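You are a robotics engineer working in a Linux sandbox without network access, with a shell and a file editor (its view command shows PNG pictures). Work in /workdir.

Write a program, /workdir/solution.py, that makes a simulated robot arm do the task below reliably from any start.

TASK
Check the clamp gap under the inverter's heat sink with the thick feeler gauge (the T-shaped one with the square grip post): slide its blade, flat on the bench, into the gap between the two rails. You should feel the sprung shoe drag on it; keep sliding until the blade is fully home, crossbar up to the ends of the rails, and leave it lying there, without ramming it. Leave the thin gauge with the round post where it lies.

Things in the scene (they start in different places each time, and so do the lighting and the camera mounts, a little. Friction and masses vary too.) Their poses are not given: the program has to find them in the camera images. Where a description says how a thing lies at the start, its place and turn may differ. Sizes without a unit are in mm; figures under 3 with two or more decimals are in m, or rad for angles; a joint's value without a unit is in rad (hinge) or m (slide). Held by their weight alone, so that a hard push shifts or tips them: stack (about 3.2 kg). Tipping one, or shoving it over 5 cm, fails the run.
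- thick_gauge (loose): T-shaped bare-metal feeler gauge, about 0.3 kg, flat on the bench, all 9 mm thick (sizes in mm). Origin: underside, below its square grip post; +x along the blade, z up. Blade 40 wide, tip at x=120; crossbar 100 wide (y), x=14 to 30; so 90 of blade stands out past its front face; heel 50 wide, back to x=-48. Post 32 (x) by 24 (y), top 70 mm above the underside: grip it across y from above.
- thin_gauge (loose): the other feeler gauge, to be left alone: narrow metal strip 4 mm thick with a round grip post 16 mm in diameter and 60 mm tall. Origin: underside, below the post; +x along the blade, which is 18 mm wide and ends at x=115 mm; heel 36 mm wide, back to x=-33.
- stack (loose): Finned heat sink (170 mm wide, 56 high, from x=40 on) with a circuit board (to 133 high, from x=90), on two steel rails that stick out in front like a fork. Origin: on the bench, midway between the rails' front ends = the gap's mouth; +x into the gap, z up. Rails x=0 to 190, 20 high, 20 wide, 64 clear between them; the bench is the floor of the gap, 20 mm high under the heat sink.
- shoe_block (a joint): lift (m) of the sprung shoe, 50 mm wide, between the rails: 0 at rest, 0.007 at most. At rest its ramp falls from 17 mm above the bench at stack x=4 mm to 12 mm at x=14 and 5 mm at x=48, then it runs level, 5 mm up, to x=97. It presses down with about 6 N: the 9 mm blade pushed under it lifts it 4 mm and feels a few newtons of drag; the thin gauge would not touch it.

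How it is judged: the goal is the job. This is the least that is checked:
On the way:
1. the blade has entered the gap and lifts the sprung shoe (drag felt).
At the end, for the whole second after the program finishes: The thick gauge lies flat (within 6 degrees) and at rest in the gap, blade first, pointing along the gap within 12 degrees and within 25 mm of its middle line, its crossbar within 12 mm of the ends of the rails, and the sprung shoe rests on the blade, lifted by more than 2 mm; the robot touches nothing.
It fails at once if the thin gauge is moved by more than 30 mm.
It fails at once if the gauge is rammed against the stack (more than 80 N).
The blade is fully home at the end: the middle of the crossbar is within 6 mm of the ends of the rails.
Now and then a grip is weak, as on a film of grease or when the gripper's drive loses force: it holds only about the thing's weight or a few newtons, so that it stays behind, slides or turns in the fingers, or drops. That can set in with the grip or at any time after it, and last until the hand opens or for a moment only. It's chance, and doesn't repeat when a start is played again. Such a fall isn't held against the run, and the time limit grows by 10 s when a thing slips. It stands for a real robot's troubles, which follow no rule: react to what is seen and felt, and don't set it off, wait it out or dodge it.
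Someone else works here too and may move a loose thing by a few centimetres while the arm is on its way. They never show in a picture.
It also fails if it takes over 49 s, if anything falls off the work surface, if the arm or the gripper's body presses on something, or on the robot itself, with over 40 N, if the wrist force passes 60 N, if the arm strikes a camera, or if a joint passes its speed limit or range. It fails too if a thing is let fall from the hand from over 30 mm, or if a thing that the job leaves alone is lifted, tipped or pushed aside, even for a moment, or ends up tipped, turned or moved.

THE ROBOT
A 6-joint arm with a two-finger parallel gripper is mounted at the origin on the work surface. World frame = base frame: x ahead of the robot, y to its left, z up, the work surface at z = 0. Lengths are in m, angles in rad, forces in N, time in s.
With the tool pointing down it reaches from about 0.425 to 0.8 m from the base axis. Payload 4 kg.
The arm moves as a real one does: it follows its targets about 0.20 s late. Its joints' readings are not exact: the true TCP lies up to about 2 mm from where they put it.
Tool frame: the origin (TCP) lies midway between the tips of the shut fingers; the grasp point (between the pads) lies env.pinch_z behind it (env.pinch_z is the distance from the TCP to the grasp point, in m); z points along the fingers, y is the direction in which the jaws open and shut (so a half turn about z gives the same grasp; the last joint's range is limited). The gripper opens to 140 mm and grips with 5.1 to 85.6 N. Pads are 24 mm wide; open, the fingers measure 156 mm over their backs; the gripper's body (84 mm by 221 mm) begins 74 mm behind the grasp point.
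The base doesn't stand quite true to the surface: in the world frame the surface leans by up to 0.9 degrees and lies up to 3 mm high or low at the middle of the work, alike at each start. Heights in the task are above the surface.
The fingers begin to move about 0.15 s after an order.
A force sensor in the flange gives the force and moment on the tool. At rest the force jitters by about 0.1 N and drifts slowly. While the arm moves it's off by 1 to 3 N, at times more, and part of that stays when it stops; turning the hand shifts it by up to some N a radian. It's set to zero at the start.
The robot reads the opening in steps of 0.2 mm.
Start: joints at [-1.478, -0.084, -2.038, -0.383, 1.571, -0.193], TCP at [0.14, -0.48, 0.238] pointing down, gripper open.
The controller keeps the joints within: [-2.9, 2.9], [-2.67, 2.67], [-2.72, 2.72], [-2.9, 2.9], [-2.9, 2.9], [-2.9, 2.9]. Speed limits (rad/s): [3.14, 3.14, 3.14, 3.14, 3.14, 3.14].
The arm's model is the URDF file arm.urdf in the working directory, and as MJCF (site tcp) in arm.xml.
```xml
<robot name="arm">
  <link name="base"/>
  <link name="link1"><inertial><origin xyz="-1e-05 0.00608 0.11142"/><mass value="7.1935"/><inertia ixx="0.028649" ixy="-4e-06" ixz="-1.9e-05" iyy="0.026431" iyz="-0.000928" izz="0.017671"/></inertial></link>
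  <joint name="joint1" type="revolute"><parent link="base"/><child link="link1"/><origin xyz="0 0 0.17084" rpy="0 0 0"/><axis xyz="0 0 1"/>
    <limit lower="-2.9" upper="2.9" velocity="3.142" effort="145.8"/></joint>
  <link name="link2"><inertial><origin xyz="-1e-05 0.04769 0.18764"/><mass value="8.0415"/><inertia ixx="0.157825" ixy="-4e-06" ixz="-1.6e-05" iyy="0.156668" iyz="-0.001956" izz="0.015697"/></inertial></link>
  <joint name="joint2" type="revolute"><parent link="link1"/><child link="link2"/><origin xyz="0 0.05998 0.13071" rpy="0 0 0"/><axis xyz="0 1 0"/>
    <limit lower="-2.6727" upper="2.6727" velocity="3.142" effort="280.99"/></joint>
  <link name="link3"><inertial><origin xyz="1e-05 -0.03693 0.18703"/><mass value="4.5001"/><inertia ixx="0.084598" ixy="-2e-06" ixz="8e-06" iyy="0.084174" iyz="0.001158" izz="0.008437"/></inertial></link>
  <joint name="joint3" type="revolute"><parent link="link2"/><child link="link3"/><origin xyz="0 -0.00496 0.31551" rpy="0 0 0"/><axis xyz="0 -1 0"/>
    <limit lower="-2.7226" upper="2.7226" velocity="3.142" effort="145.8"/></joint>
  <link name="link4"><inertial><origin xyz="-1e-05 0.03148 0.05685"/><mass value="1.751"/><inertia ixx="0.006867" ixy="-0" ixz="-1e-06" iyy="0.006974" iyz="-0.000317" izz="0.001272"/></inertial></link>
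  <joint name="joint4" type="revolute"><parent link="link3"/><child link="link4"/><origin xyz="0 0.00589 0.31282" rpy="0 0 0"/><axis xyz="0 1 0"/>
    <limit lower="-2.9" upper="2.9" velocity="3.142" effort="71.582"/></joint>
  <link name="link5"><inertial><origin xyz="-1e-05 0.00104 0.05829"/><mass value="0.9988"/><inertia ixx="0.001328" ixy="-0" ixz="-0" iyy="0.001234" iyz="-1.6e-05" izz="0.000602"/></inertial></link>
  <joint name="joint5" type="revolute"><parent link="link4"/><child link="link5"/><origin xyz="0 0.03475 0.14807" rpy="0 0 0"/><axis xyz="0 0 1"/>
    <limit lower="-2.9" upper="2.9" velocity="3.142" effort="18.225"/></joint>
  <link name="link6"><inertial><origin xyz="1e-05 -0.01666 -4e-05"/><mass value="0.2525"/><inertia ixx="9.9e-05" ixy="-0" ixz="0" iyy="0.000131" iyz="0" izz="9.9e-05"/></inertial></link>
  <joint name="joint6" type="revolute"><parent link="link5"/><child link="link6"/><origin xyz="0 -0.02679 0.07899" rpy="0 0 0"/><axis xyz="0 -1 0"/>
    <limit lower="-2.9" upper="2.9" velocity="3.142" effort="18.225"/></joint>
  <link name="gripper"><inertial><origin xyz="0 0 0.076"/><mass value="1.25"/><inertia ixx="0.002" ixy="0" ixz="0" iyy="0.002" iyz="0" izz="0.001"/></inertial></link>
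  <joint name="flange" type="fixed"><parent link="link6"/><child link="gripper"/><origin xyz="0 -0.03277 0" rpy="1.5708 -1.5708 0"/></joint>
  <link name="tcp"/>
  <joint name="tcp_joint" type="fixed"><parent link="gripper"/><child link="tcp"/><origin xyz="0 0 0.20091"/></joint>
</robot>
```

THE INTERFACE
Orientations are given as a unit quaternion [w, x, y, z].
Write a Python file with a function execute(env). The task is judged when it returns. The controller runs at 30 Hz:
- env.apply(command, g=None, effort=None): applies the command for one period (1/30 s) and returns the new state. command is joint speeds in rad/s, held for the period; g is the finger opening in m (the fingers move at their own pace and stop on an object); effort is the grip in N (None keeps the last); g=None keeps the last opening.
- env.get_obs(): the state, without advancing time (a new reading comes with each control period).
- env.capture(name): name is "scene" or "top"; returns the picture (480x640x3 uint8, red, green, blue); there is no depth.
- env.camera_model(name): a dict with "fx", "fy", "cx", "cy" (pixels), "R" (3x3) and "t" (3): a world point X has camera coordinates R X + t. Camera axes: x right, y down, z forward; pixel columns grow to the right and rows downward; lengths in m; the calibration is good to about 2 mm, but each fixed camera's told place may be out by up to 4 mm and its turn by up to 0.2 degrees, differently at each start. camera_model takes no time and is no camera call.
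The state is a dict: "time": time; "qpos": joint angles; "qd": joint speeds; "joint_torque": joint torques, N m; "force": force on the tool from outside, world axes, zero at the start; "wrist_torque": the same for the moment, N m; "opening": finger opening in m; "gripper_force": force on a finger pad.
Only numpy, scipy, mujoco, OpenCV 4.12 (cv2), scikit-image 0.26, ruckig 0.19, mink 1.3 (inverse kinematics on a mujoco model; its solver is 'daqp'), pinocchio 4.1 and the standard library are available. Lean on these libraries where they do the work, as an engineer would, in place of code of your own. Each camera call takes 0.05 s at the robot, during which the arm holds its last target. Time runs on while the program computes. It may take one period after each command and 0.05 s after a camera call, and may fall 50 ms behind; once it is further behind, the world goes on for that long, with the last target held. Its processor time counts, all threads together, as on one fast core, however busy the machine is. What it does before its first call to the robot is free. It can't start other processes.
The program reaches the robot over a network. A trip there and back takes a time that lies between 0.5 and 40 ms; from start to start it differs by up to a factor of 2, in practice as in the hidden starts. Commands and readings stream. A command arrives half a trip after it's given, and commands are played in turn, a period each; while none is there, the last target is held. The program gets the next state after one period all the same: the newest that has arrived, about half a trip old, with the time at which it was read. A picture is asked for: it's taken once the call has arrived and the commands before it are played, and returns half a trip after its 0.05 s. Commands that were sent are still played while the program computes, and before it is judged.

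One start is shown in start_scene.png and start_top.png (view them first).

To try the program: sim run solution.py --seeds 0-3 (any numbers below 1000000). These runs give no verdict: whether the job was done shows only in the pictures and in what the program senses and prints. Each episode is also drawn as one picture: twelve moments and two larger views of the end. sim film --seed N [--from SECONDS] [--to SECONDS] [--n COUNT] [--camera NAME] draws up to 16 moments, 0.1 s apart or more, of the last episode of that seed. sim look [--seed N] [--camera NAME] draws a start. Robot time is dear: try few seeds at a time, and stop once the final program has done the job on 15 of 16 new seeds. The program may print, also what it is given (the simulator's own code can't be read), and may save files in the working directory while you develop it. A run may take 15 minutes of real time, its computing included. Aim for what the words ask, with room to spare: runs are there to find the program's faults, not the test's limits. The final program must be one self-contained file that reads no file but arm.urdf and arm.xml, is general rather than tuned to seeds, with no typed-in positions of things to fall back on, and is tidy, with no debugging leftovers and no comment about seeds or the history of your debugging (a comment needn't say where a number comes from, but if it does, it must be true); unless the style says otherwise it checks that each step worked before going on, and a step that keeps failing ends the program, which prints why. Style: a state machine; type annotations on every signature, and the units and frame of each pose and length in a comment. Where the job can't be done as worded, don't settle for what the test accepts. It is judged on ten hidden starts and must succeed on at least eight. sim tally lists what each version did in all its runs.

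View /workdir/start_scene.png

View /workdir/start_top.png

```bash
cd /workdir; ls -la; cat arm.xml; sim --help; sim run --help; sim look --help; sim film --help; nproc; python --version
```

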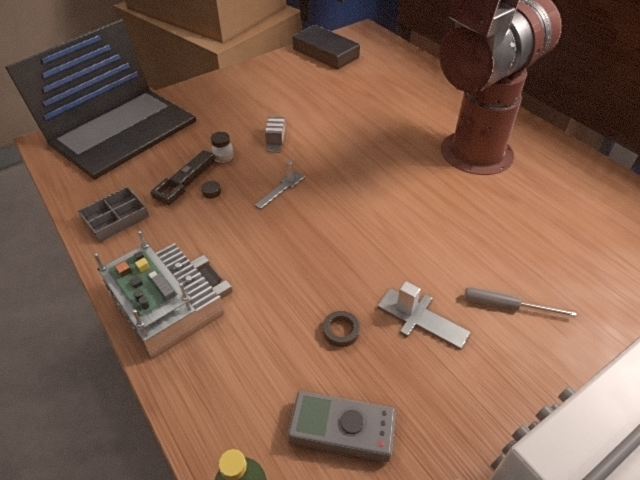

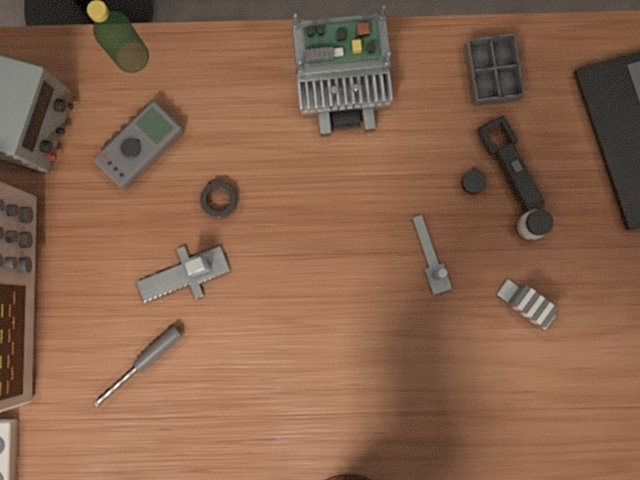

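```text
total 900
drwxr-xr-x  3 agent agent   4096 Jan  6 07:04 .
drwxr-xr-x 23 root  root    4096 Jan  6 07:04 ..
-rw-r--r--  1 agent agent   3069 Jan  1  1970 arm.urdf
-rw-r--r--  1 agent agent   2104 Jan  1  1970 arm.xml
drwxr-xr-x  2 agent agent   4096 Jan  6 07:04 pics
-rw-r--r--  1 agent agent 446429 Jan  1  1970 start_scene.png
-rw-r--r--  1 agent agent 452590 Jan  1  1970 start_top.png
<mujoco model="arm">
  <compiler angle="radian" eulerseq="XYZ"/>
  <worldbody>
    <body name="link1" pos="0 0 0.17084" euler="0 0 0">
      <joint name="joint1" axis="0 0 1" range="-2.9 2.9" armature="2.16"/>
      <inertial pos="-1e-05 0.00608 0.11142" mass="7.1935" fullinertia="0.028649 0.026431 0.017671 -4e-06 -1.9e-05 -0.000928"/>
      <body name="link2" pos="0 0.05998 0.13071" euler="0 0 0">
        <joint name="joint2" axis="0 1 0" range="-2.6727 2.6727" armature="5.34"/>
        <inertial pos="-1e-05 0.04769 0.18764" mass="8.0415" fullinertia="0.157825 0.156668 0.015697 -4e-06 -1.6e-05 -0.001956"/>
        <body name="link3" pos="0 -0.00496 0.31551" euler="0 0 0">
          <joint name="joint3" axis="0 -1 0" range="-2.7226 2.7226" armature="1.9"/>
          <inertial pos="1e-05 -0.03693 0.18703" mass="4.5001" fullinertia="0.084598 0.084174 0.008437 -2e-06 8e-06 0.001158"/>
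          <body name="link4" pos="0 0.00589 0.31282" euler="0 0 0">
            <joint name="joint4" axis="0 1 0" range="-2.9 2.9" armature="0.581"/>
            <inertial pos="-1e-05 0.03148 0.05685" mass="1.751" fullinertia="0.006867 0.006974 0.001272 -0 -1e-06 -0.000317"/>
            <body name="link5" pos="0 0.03475 0.14807" euler="0 0 0">
              <joint name="joint5" axis="0 0 1" range="-2.9 2.9" armature="0.115"/>
              <inertial pos="-1e-05 0.00104 0.05829" mass="0.9988" fullinertia="0.001328 0.001234 0.000602 -0 -0 -1.6e-05"/>
              <body name="link6" pos="0 -0.02679 0.07899" euler="0 0 0">
                <joint name="joint6" axis="0 -1 0" range="-2.9 2.9" armature="0.103"/>
                <inertial pos="1e-05 -0.01666 -4e-05" mass="0.2525" fullinertia="9.9e-05 0.000131 9.9e-05 -0 0 0"/>
                <body name="gripper" pos="0 -0.03277 0" euler="1.5708 -1.5708 0">
                  <inertial pos="0 0 0.076" mass="1.25" diaginertia="0.002 0.002 0.001"/>
                  <site name="tcp" pos="0 0 0.20091"/>
                </body>
              </body>
            </body>
          </body>
        </body>
      </body>
    </body>
  </worldbody>
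</mujoco>usage: sim [-h] {run,look,film,tally} ...

positional arguments:
  {run,look,film,tally}

options:
  -h, --help            show this help message and exit
usage: sim run [-h] [--seeds SEEDS] [--film] program

positional arguments:
  program

options:
  -h, --help     show this help message and exit
  --seeds SEEDS
  --film
usage: sim look [-h] [--seed SEED] [--camera CAMERA]

options:
  -h, --help       show this help message and exit
  --seed SEED
  --camera CAMERA
usage: sim film [-h] [--seed SEED] [--from START] [--to STOP] [--n N]
                [--camera CAMERA]

options:
  -h, --help       show this help message and exit
  --seed SEED
  --from START
  --to STOP
  --n N
  --camera CAMERA
4
Python 3.13.15
```

```bash
cd /workdir; for s in 0 1 2; do sim look --seed $s; done; sim look --seed 1 --camera top; ls -la pics; sim tally
```

```text
picture: /workdir/pics/look_1.png
picture: /workdir/pics/look_2.png
picture: /workdir/pics/look_3.png
picture: /workdir/pics/look_4.png
total 1732
drwxr-xr-x 2 agent agent   4096 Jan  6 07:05 .
drwxr-xr-x 3 agent agent   4096 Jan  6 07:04 ..
-rw-r--r-- 1 agent agent 432003 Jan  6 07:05 look_1.png
-rw-r--r-- 1 agent agent 443683 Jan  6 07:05 look_2.png
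-rw-r--r-- 1 agent agent 433882 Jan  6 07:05 look_3.png
-rw-r--r-- 1 agent agent 447791 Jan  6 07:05 look_4.png
no runs yet
```

```bash
cd /workdir; mkdir -p dev; cat > dev/grab.py <<'E'
import numpy as np, pickle, time, os, glob
def execute(env):
    d={'pinch':env.pinch_z,'obs':env.get_obs()}
    for n in ('top','scene'):
        d[n]=[env.capture(n) for _ in range(3)]; d[n+'_m']=env.camera_model(n)
    k=len(glob.glob('/workdir/dev/s_*.pkl'))
    print(k,d['pinch'],d['obs'],d['top_m'],d['scene_m'], [a for a in dir(env) if a[0]!='_'])
    pickle.dump(d,open('/workdir/dev/s_%s.pkl'%abs(hash(tuple(np.round(d['top_m']['t'],6)))),'wb'))
E
sim run dev/grab.py --seeds 0-1; ls dev
```

View /workdir/pics/look_1.png

View /workdir/pics/look_4.png

```text
seed 0: ran (1.62 s)
  peaks (forces smoothed over 0.04 s; joint_speed as a share of its limit): {'wrist_N': 0.1, 'joint_speed': 0.0}
  printed:
    1 0.0115 {'time': 0.0, 'qpos': array([-1.47859122, -0.08373429, -2.04715868, -0.37859511,  1.5707579 ,
           -0.19253769]), 'qd': array([-1.49679803e-04, -1.05380984e-03, -2.80487565e-03, -9.20474670e-04,
           -3.84527407e-03, -5.09638683e-05]), 'joint_torque': array([ 3.09586625e-01, -2.62139340e+01,  2.56836945e+01, -6.11303723e+00,
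            8.10934111e-03,  2.28206411e-02]), 'force': array([0., 0., 0.]), 'wrist_torque': array([-3.72108151e-05, -5.23568056e-04,  3.16711762e-04]), 'gripper_force': 0.0, 'opening': 0.14041499999999998} {'fx': 642.1823581131556, 'fy': 642.1823581131556, 'cx': 316.7461442927291, 'cy': 239.92840455349315, 'R': array([[-0.0058628 , -0.99995228,  0.00781431],
           [-0.99108268,  0.00477017, -0.13316295],
           [ 0.13311932, -0.00852534, -0.99106335]]), 't': array([0.02176558, 0.53301887, 1.10767475])} {'fx': 513.5724211509043, 'fy': 513.5724211509043, 'cx': 315.6555716618425, 'cy': 234.38420983490693, 'R': array([[-0.85467197,  0.51906478,  0.01037247],
           [ 0.37950061,  0.63825529, -0.66978315],
           [-0.35428112, -0.56850852, -0.74248431]]), 't': array([ 0.42542778, -0.20024035,  1.28863005])} ['IKError', 'apply', 'camera_model', 'capture', 'get_obs', 'pinch_z']
seed 1: ran (1.62 s)
  peaks (forces smoothed over 0.04 s; joint_speed as a share of its limit): {'wrist_N': 0.1, 'joint_speed': 0.0}
  printed:
    0 0.0115 {'time': 0.0, 'qpos': array([-1.47857402, -0.08371852, -2.04718267, -0.37861223,  1.57076276,
           -0.19249219]), 'qd': array([-0.00263515,  0.00069827, -0.00227477,  0.00042581,  0.00307101,
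            0.00308513]), 'joint_torque': array([  0.32177894, -26.28766082,  25.71152158,  -6.10468758,
             0.07023866,   0.05268848]), 'force': array([0., 0., 0.]), 'wrist_torque': array([0.00606845, 0.0040454 , 0.00228666]), 'gripper_force': 0.0, 'opening': 0.14041499999999998} {'fx': 642.1823581131556, 'fy': 642.1823581131556, 'cx': 316.7461442927291, 'cy': 239.92840455349315, 'R': array([[-0.02003837, -0.99979328,  0.00344439],
           [-0.98969265,  0.01934708, -0.14189485],
           [ 0.14179888, -0.00625223, -0.98987574]]), 't': array([0.04183761, 0.53060834, 1.12756409])} {'fx': 513.5724211509043, 'fy': 513.5724211509043, 'cx': 315.6555716618425, 'cy': 234.38420983490693, 'R': array([[-0.8401548 ,  0.54228117,  0.00842875],
           [ 0.39706977,  0.62561668, -0.67152019],
           [-0.36942592, -0.56083411, -0.74093832]]), 't': array([ 0.41288332, -0.21764382,  1.25724765])} ['IKError', 'apply', 'camera_model', 'capture', 'get_obs', 'pinch_z']
2 run
grab.py
s_3185524580783394131.pkl
s_8821591979821455369.pkl
```

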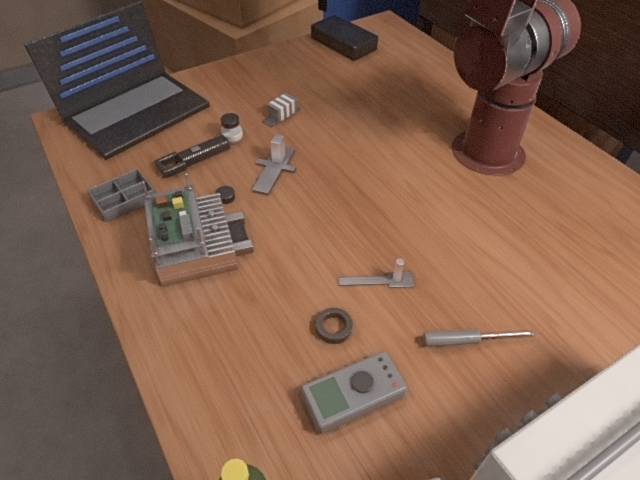

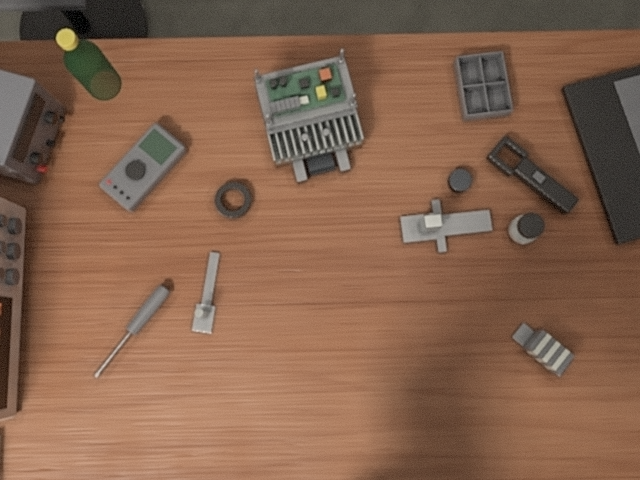

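```bash
cd /workdir; sed -i '/print(k/d' dev/grab.py; sim run dev/grab.py --seeds 2-11 | grep -c ran; cat > dev/mont.py <<'E'
import pickle,glob,cv2,numpy as np,os
fs=sorted(glob.glob('dev/s_*.pkl'),key=os.path.getmtime)
D=[pickle.load(open(f,'rb')) for f in fs]
for n in ('top','scene'):
    ims=[d[n][0][:,:,::-1] for d in D]
    cv2.imwrite(f'dev/m_{n}.png',np.vstack([np.hstack(ims[i:i+3]) for i in range(0,12,3)]))
for d in D: print([np.round(-d[n+'_m']['R'].T@d[n+'_m']['t'],3) for n in ('top','scene')])
E
python dev/mont.py
```

View /workdir/dev/m_top.png

View /workdir/dev/m_scene.png

```text
10
[array([0.366, 0.039, 1.191]), array([0.898, 0.617, 0.782])]
[array([0.381, 0.029, 1.169]), array([0.896, 0.64 , 0.818])]
[array([0.376, 0.057, 1.194]), array([0.916, 0.644, 0.806])]
[array([0.389, 0.04 , 1.196]), array([0.915, 0.628, 0.807])]
[array([0.375, 0.051, 1.183]), array([0.901, 0.626, 0.805])]
[array([0.367, 0.026, 1.196]), array([0.912, 0.654, 0.805])]
[array([0.403, 0.025, 1.183]), array([0.897, 0.632, 0.811])]
[array([0.363, 0.03 , 1.175]), array([0.891, 0.621, 0.781])]
[array([0.374, 0.037, 1.195]), array([0.905, 0.645, 0.792])]
[array([0.397, 0.049, 1.185]), array([0.928, 0.637, 0.78 ])]
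[array([0.402, 0.031, 1.201]), array([0.899, 0.643, 0.803])]
[array([0.373, 0.031, 1.201]), array([0.891, 0.655, 0.805])]
```

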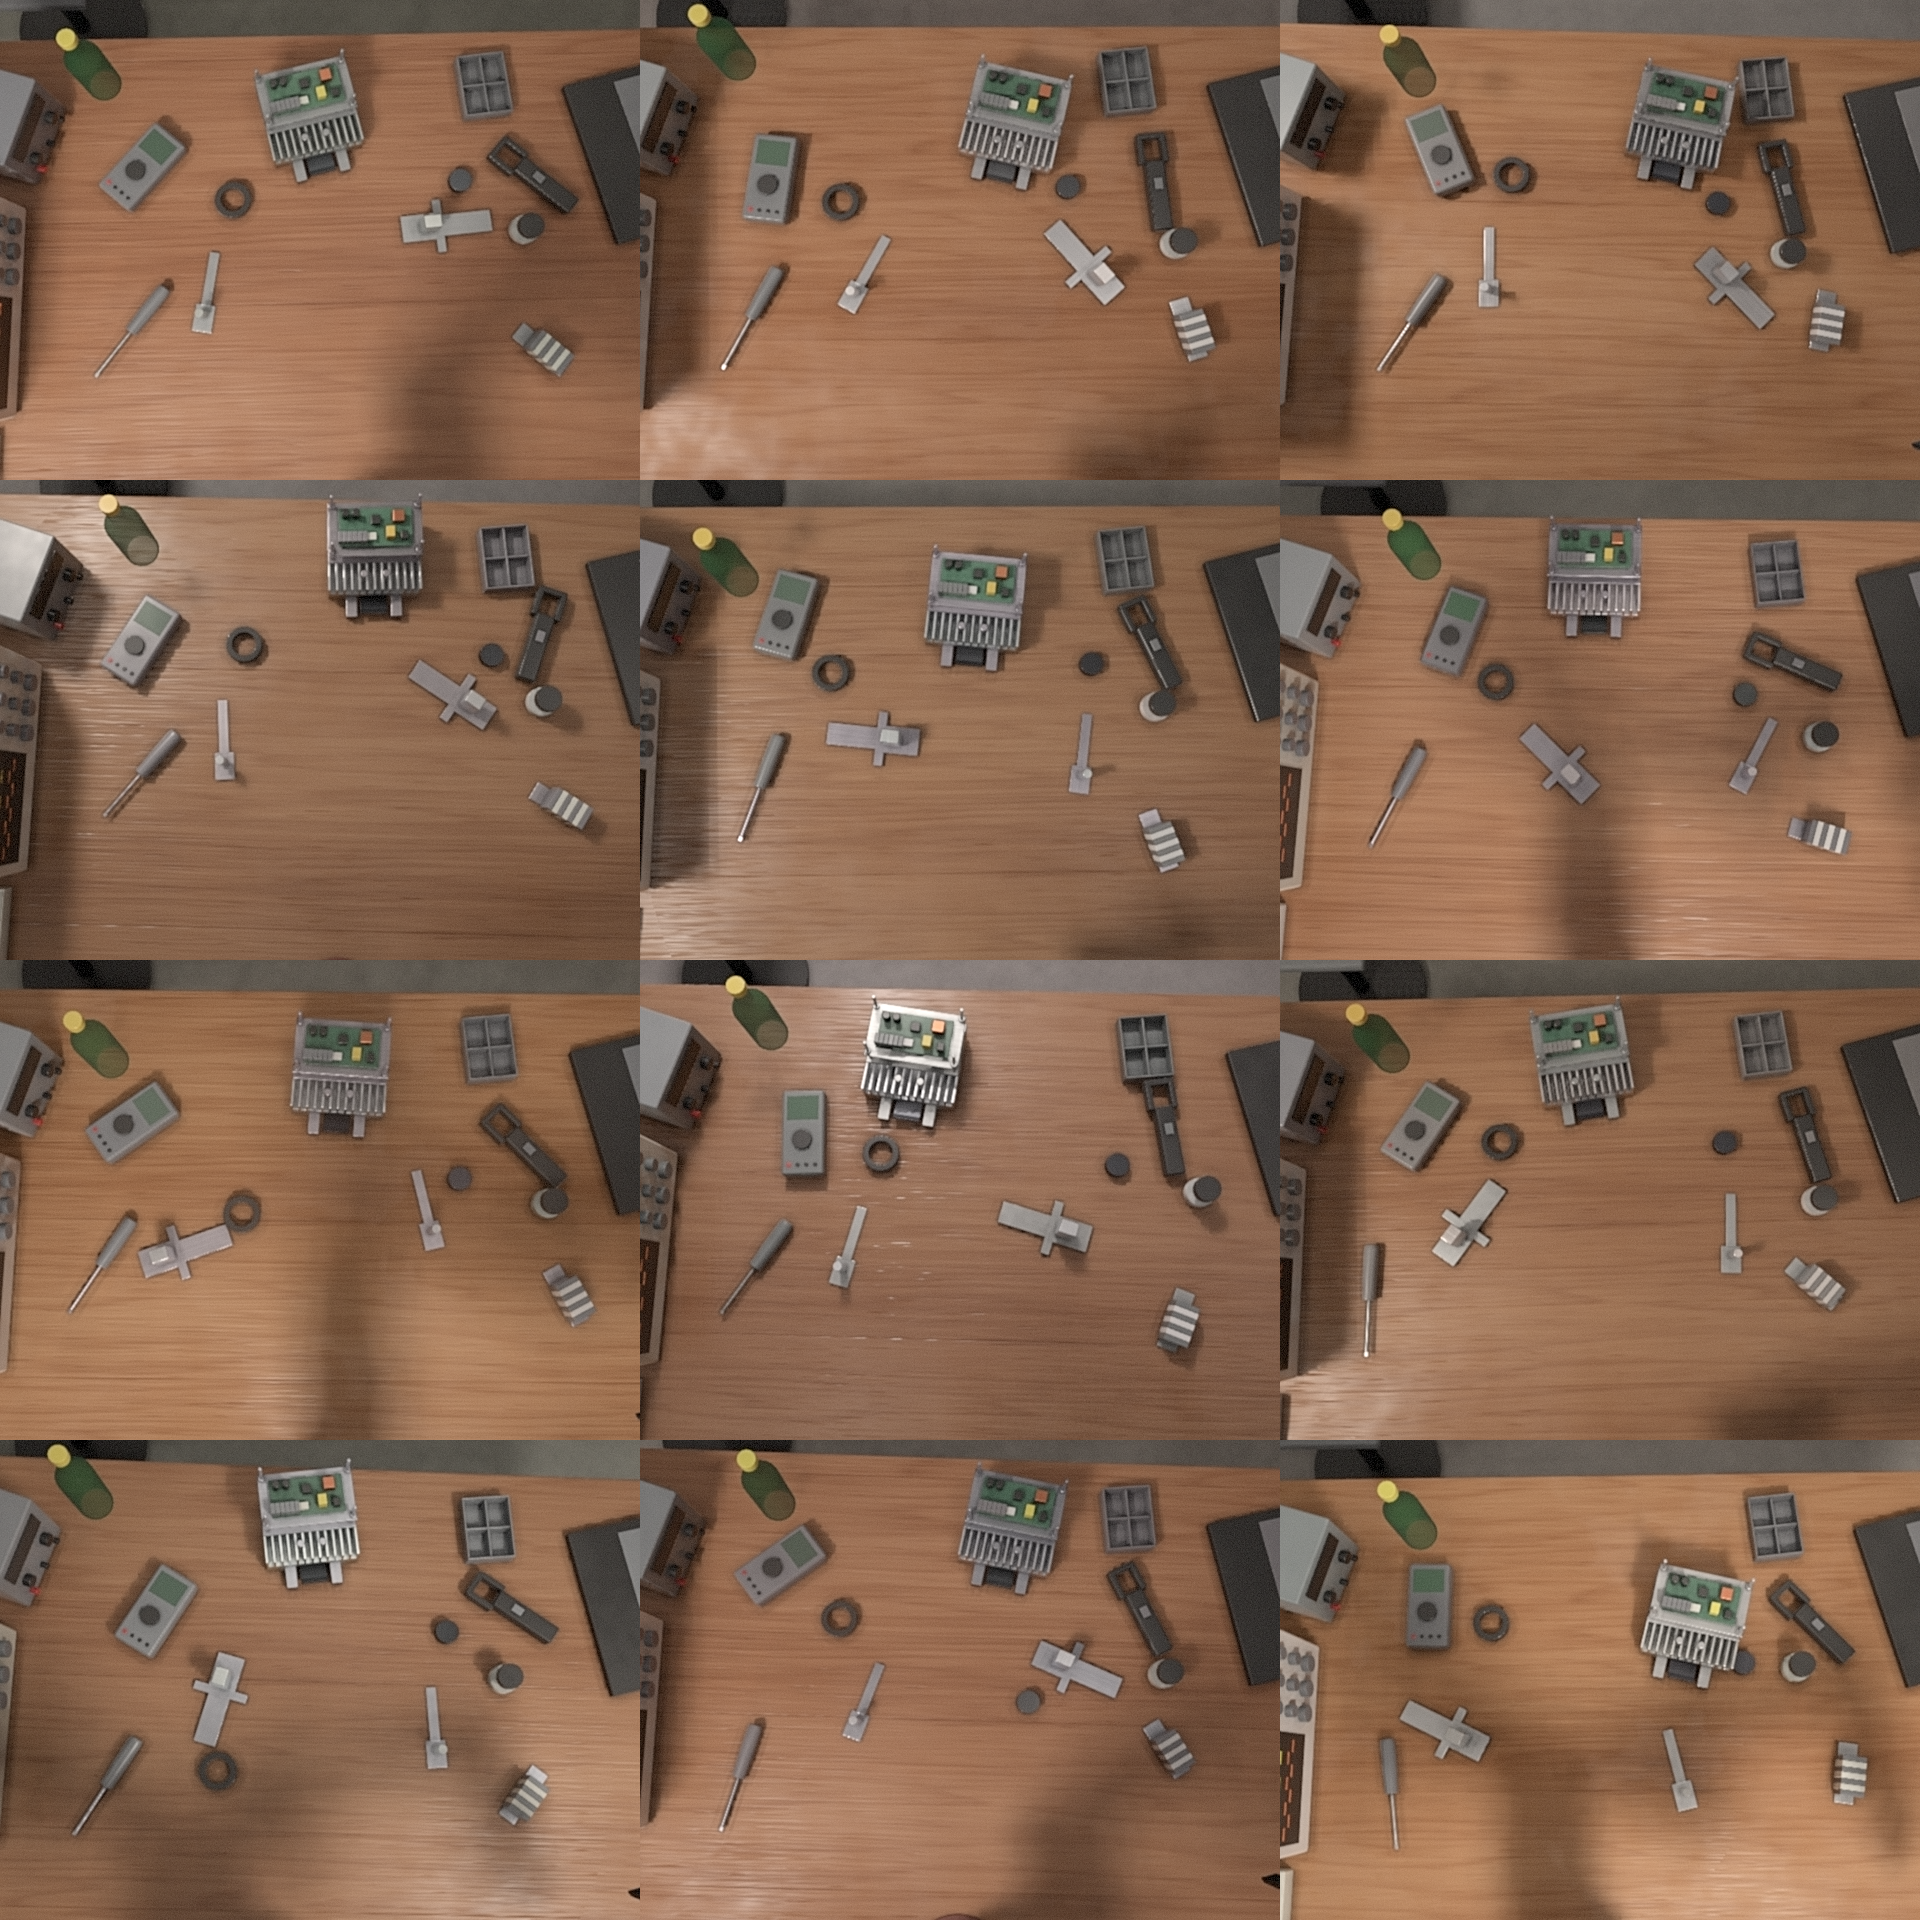

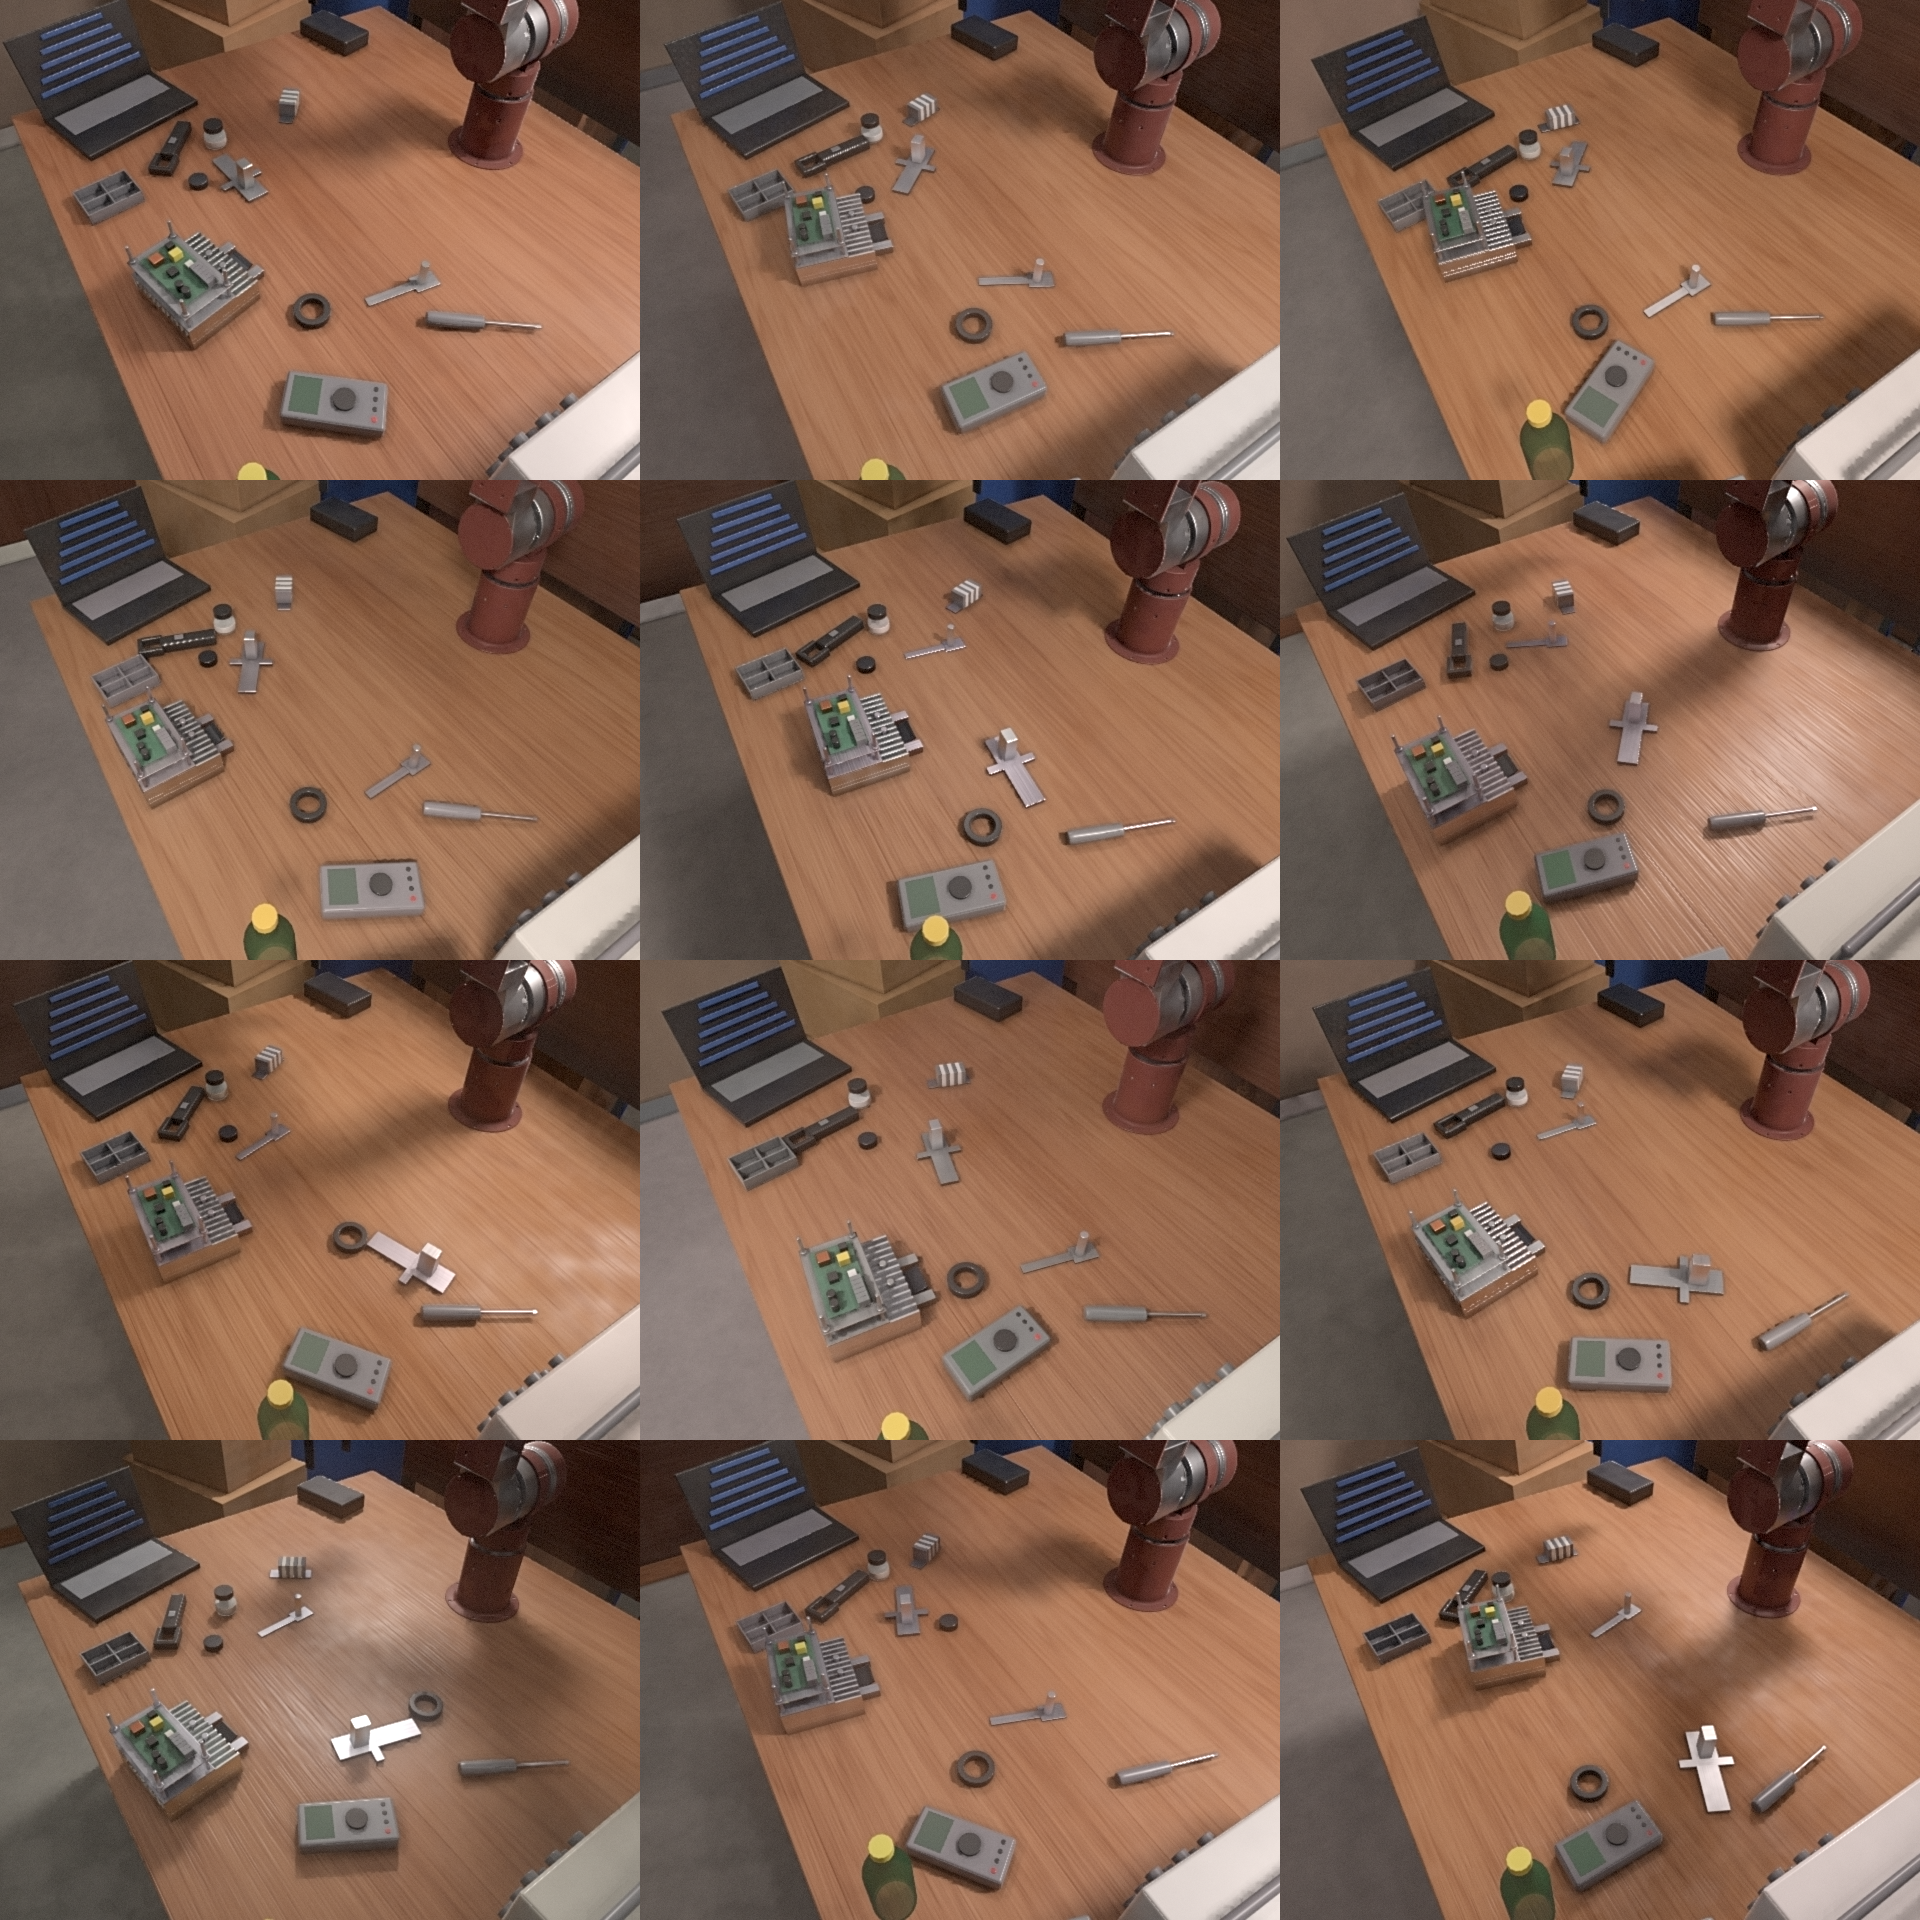

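```bash
cd /workdir; cat > dev/common.py <<'E'
import pickle,glob,cv2,numpy as np,os
fs=sorted(glob.glob('/workdir/dev/s_*.pkl'),key=os.path.getmtime)
D=[pickle.load(open(f,'rb')) for f in fs]
def rect(im,m,x0,x1,y0,y1,z,res):
    xs=np.arange(x1,x0,-res); ys=np.arange(y1,y0,-res)
    X,Y=np.meshgrid(xs,ys,indexing='ij'); P=np.stack([X,Y,np.full_like(X,z)],-1)@m['R'].T+m['t']
    return cv2.remap(im,(m['fx']*P[...,0]/P[...,2]+m['cx']).astype('f'),(m['fy']*P[...,1]/P[...,2]+m['cy']).astype('f'),cv2.INTER_CUBIC)
E
cat > dev/z.py <<'E'
from common import *
c=[(310,125),(375,130),(400,135),(375,85),(335,135),(315,105),(340,120),(272,115),(302,112),(312,90),(372,100),(415,200)]
o=[]
for d,(u,v) in zip(D,c):
    im=np.mean(d['top'],0).astype('uint8')[:,:,::-1]
    o.append(cv2.resize(im[v-80:v+90,u-75:u+75],None,fx=3.3,fy=3.3,interpolation=cv2.INTER_CUBIC))
cv2.imwrite('dev/z.png',np.vstack([np.hstack(o[i:i+4]) for i in range(0,12,4)]))
E
python dev/z.py
```

View /workdir/dev/z.png

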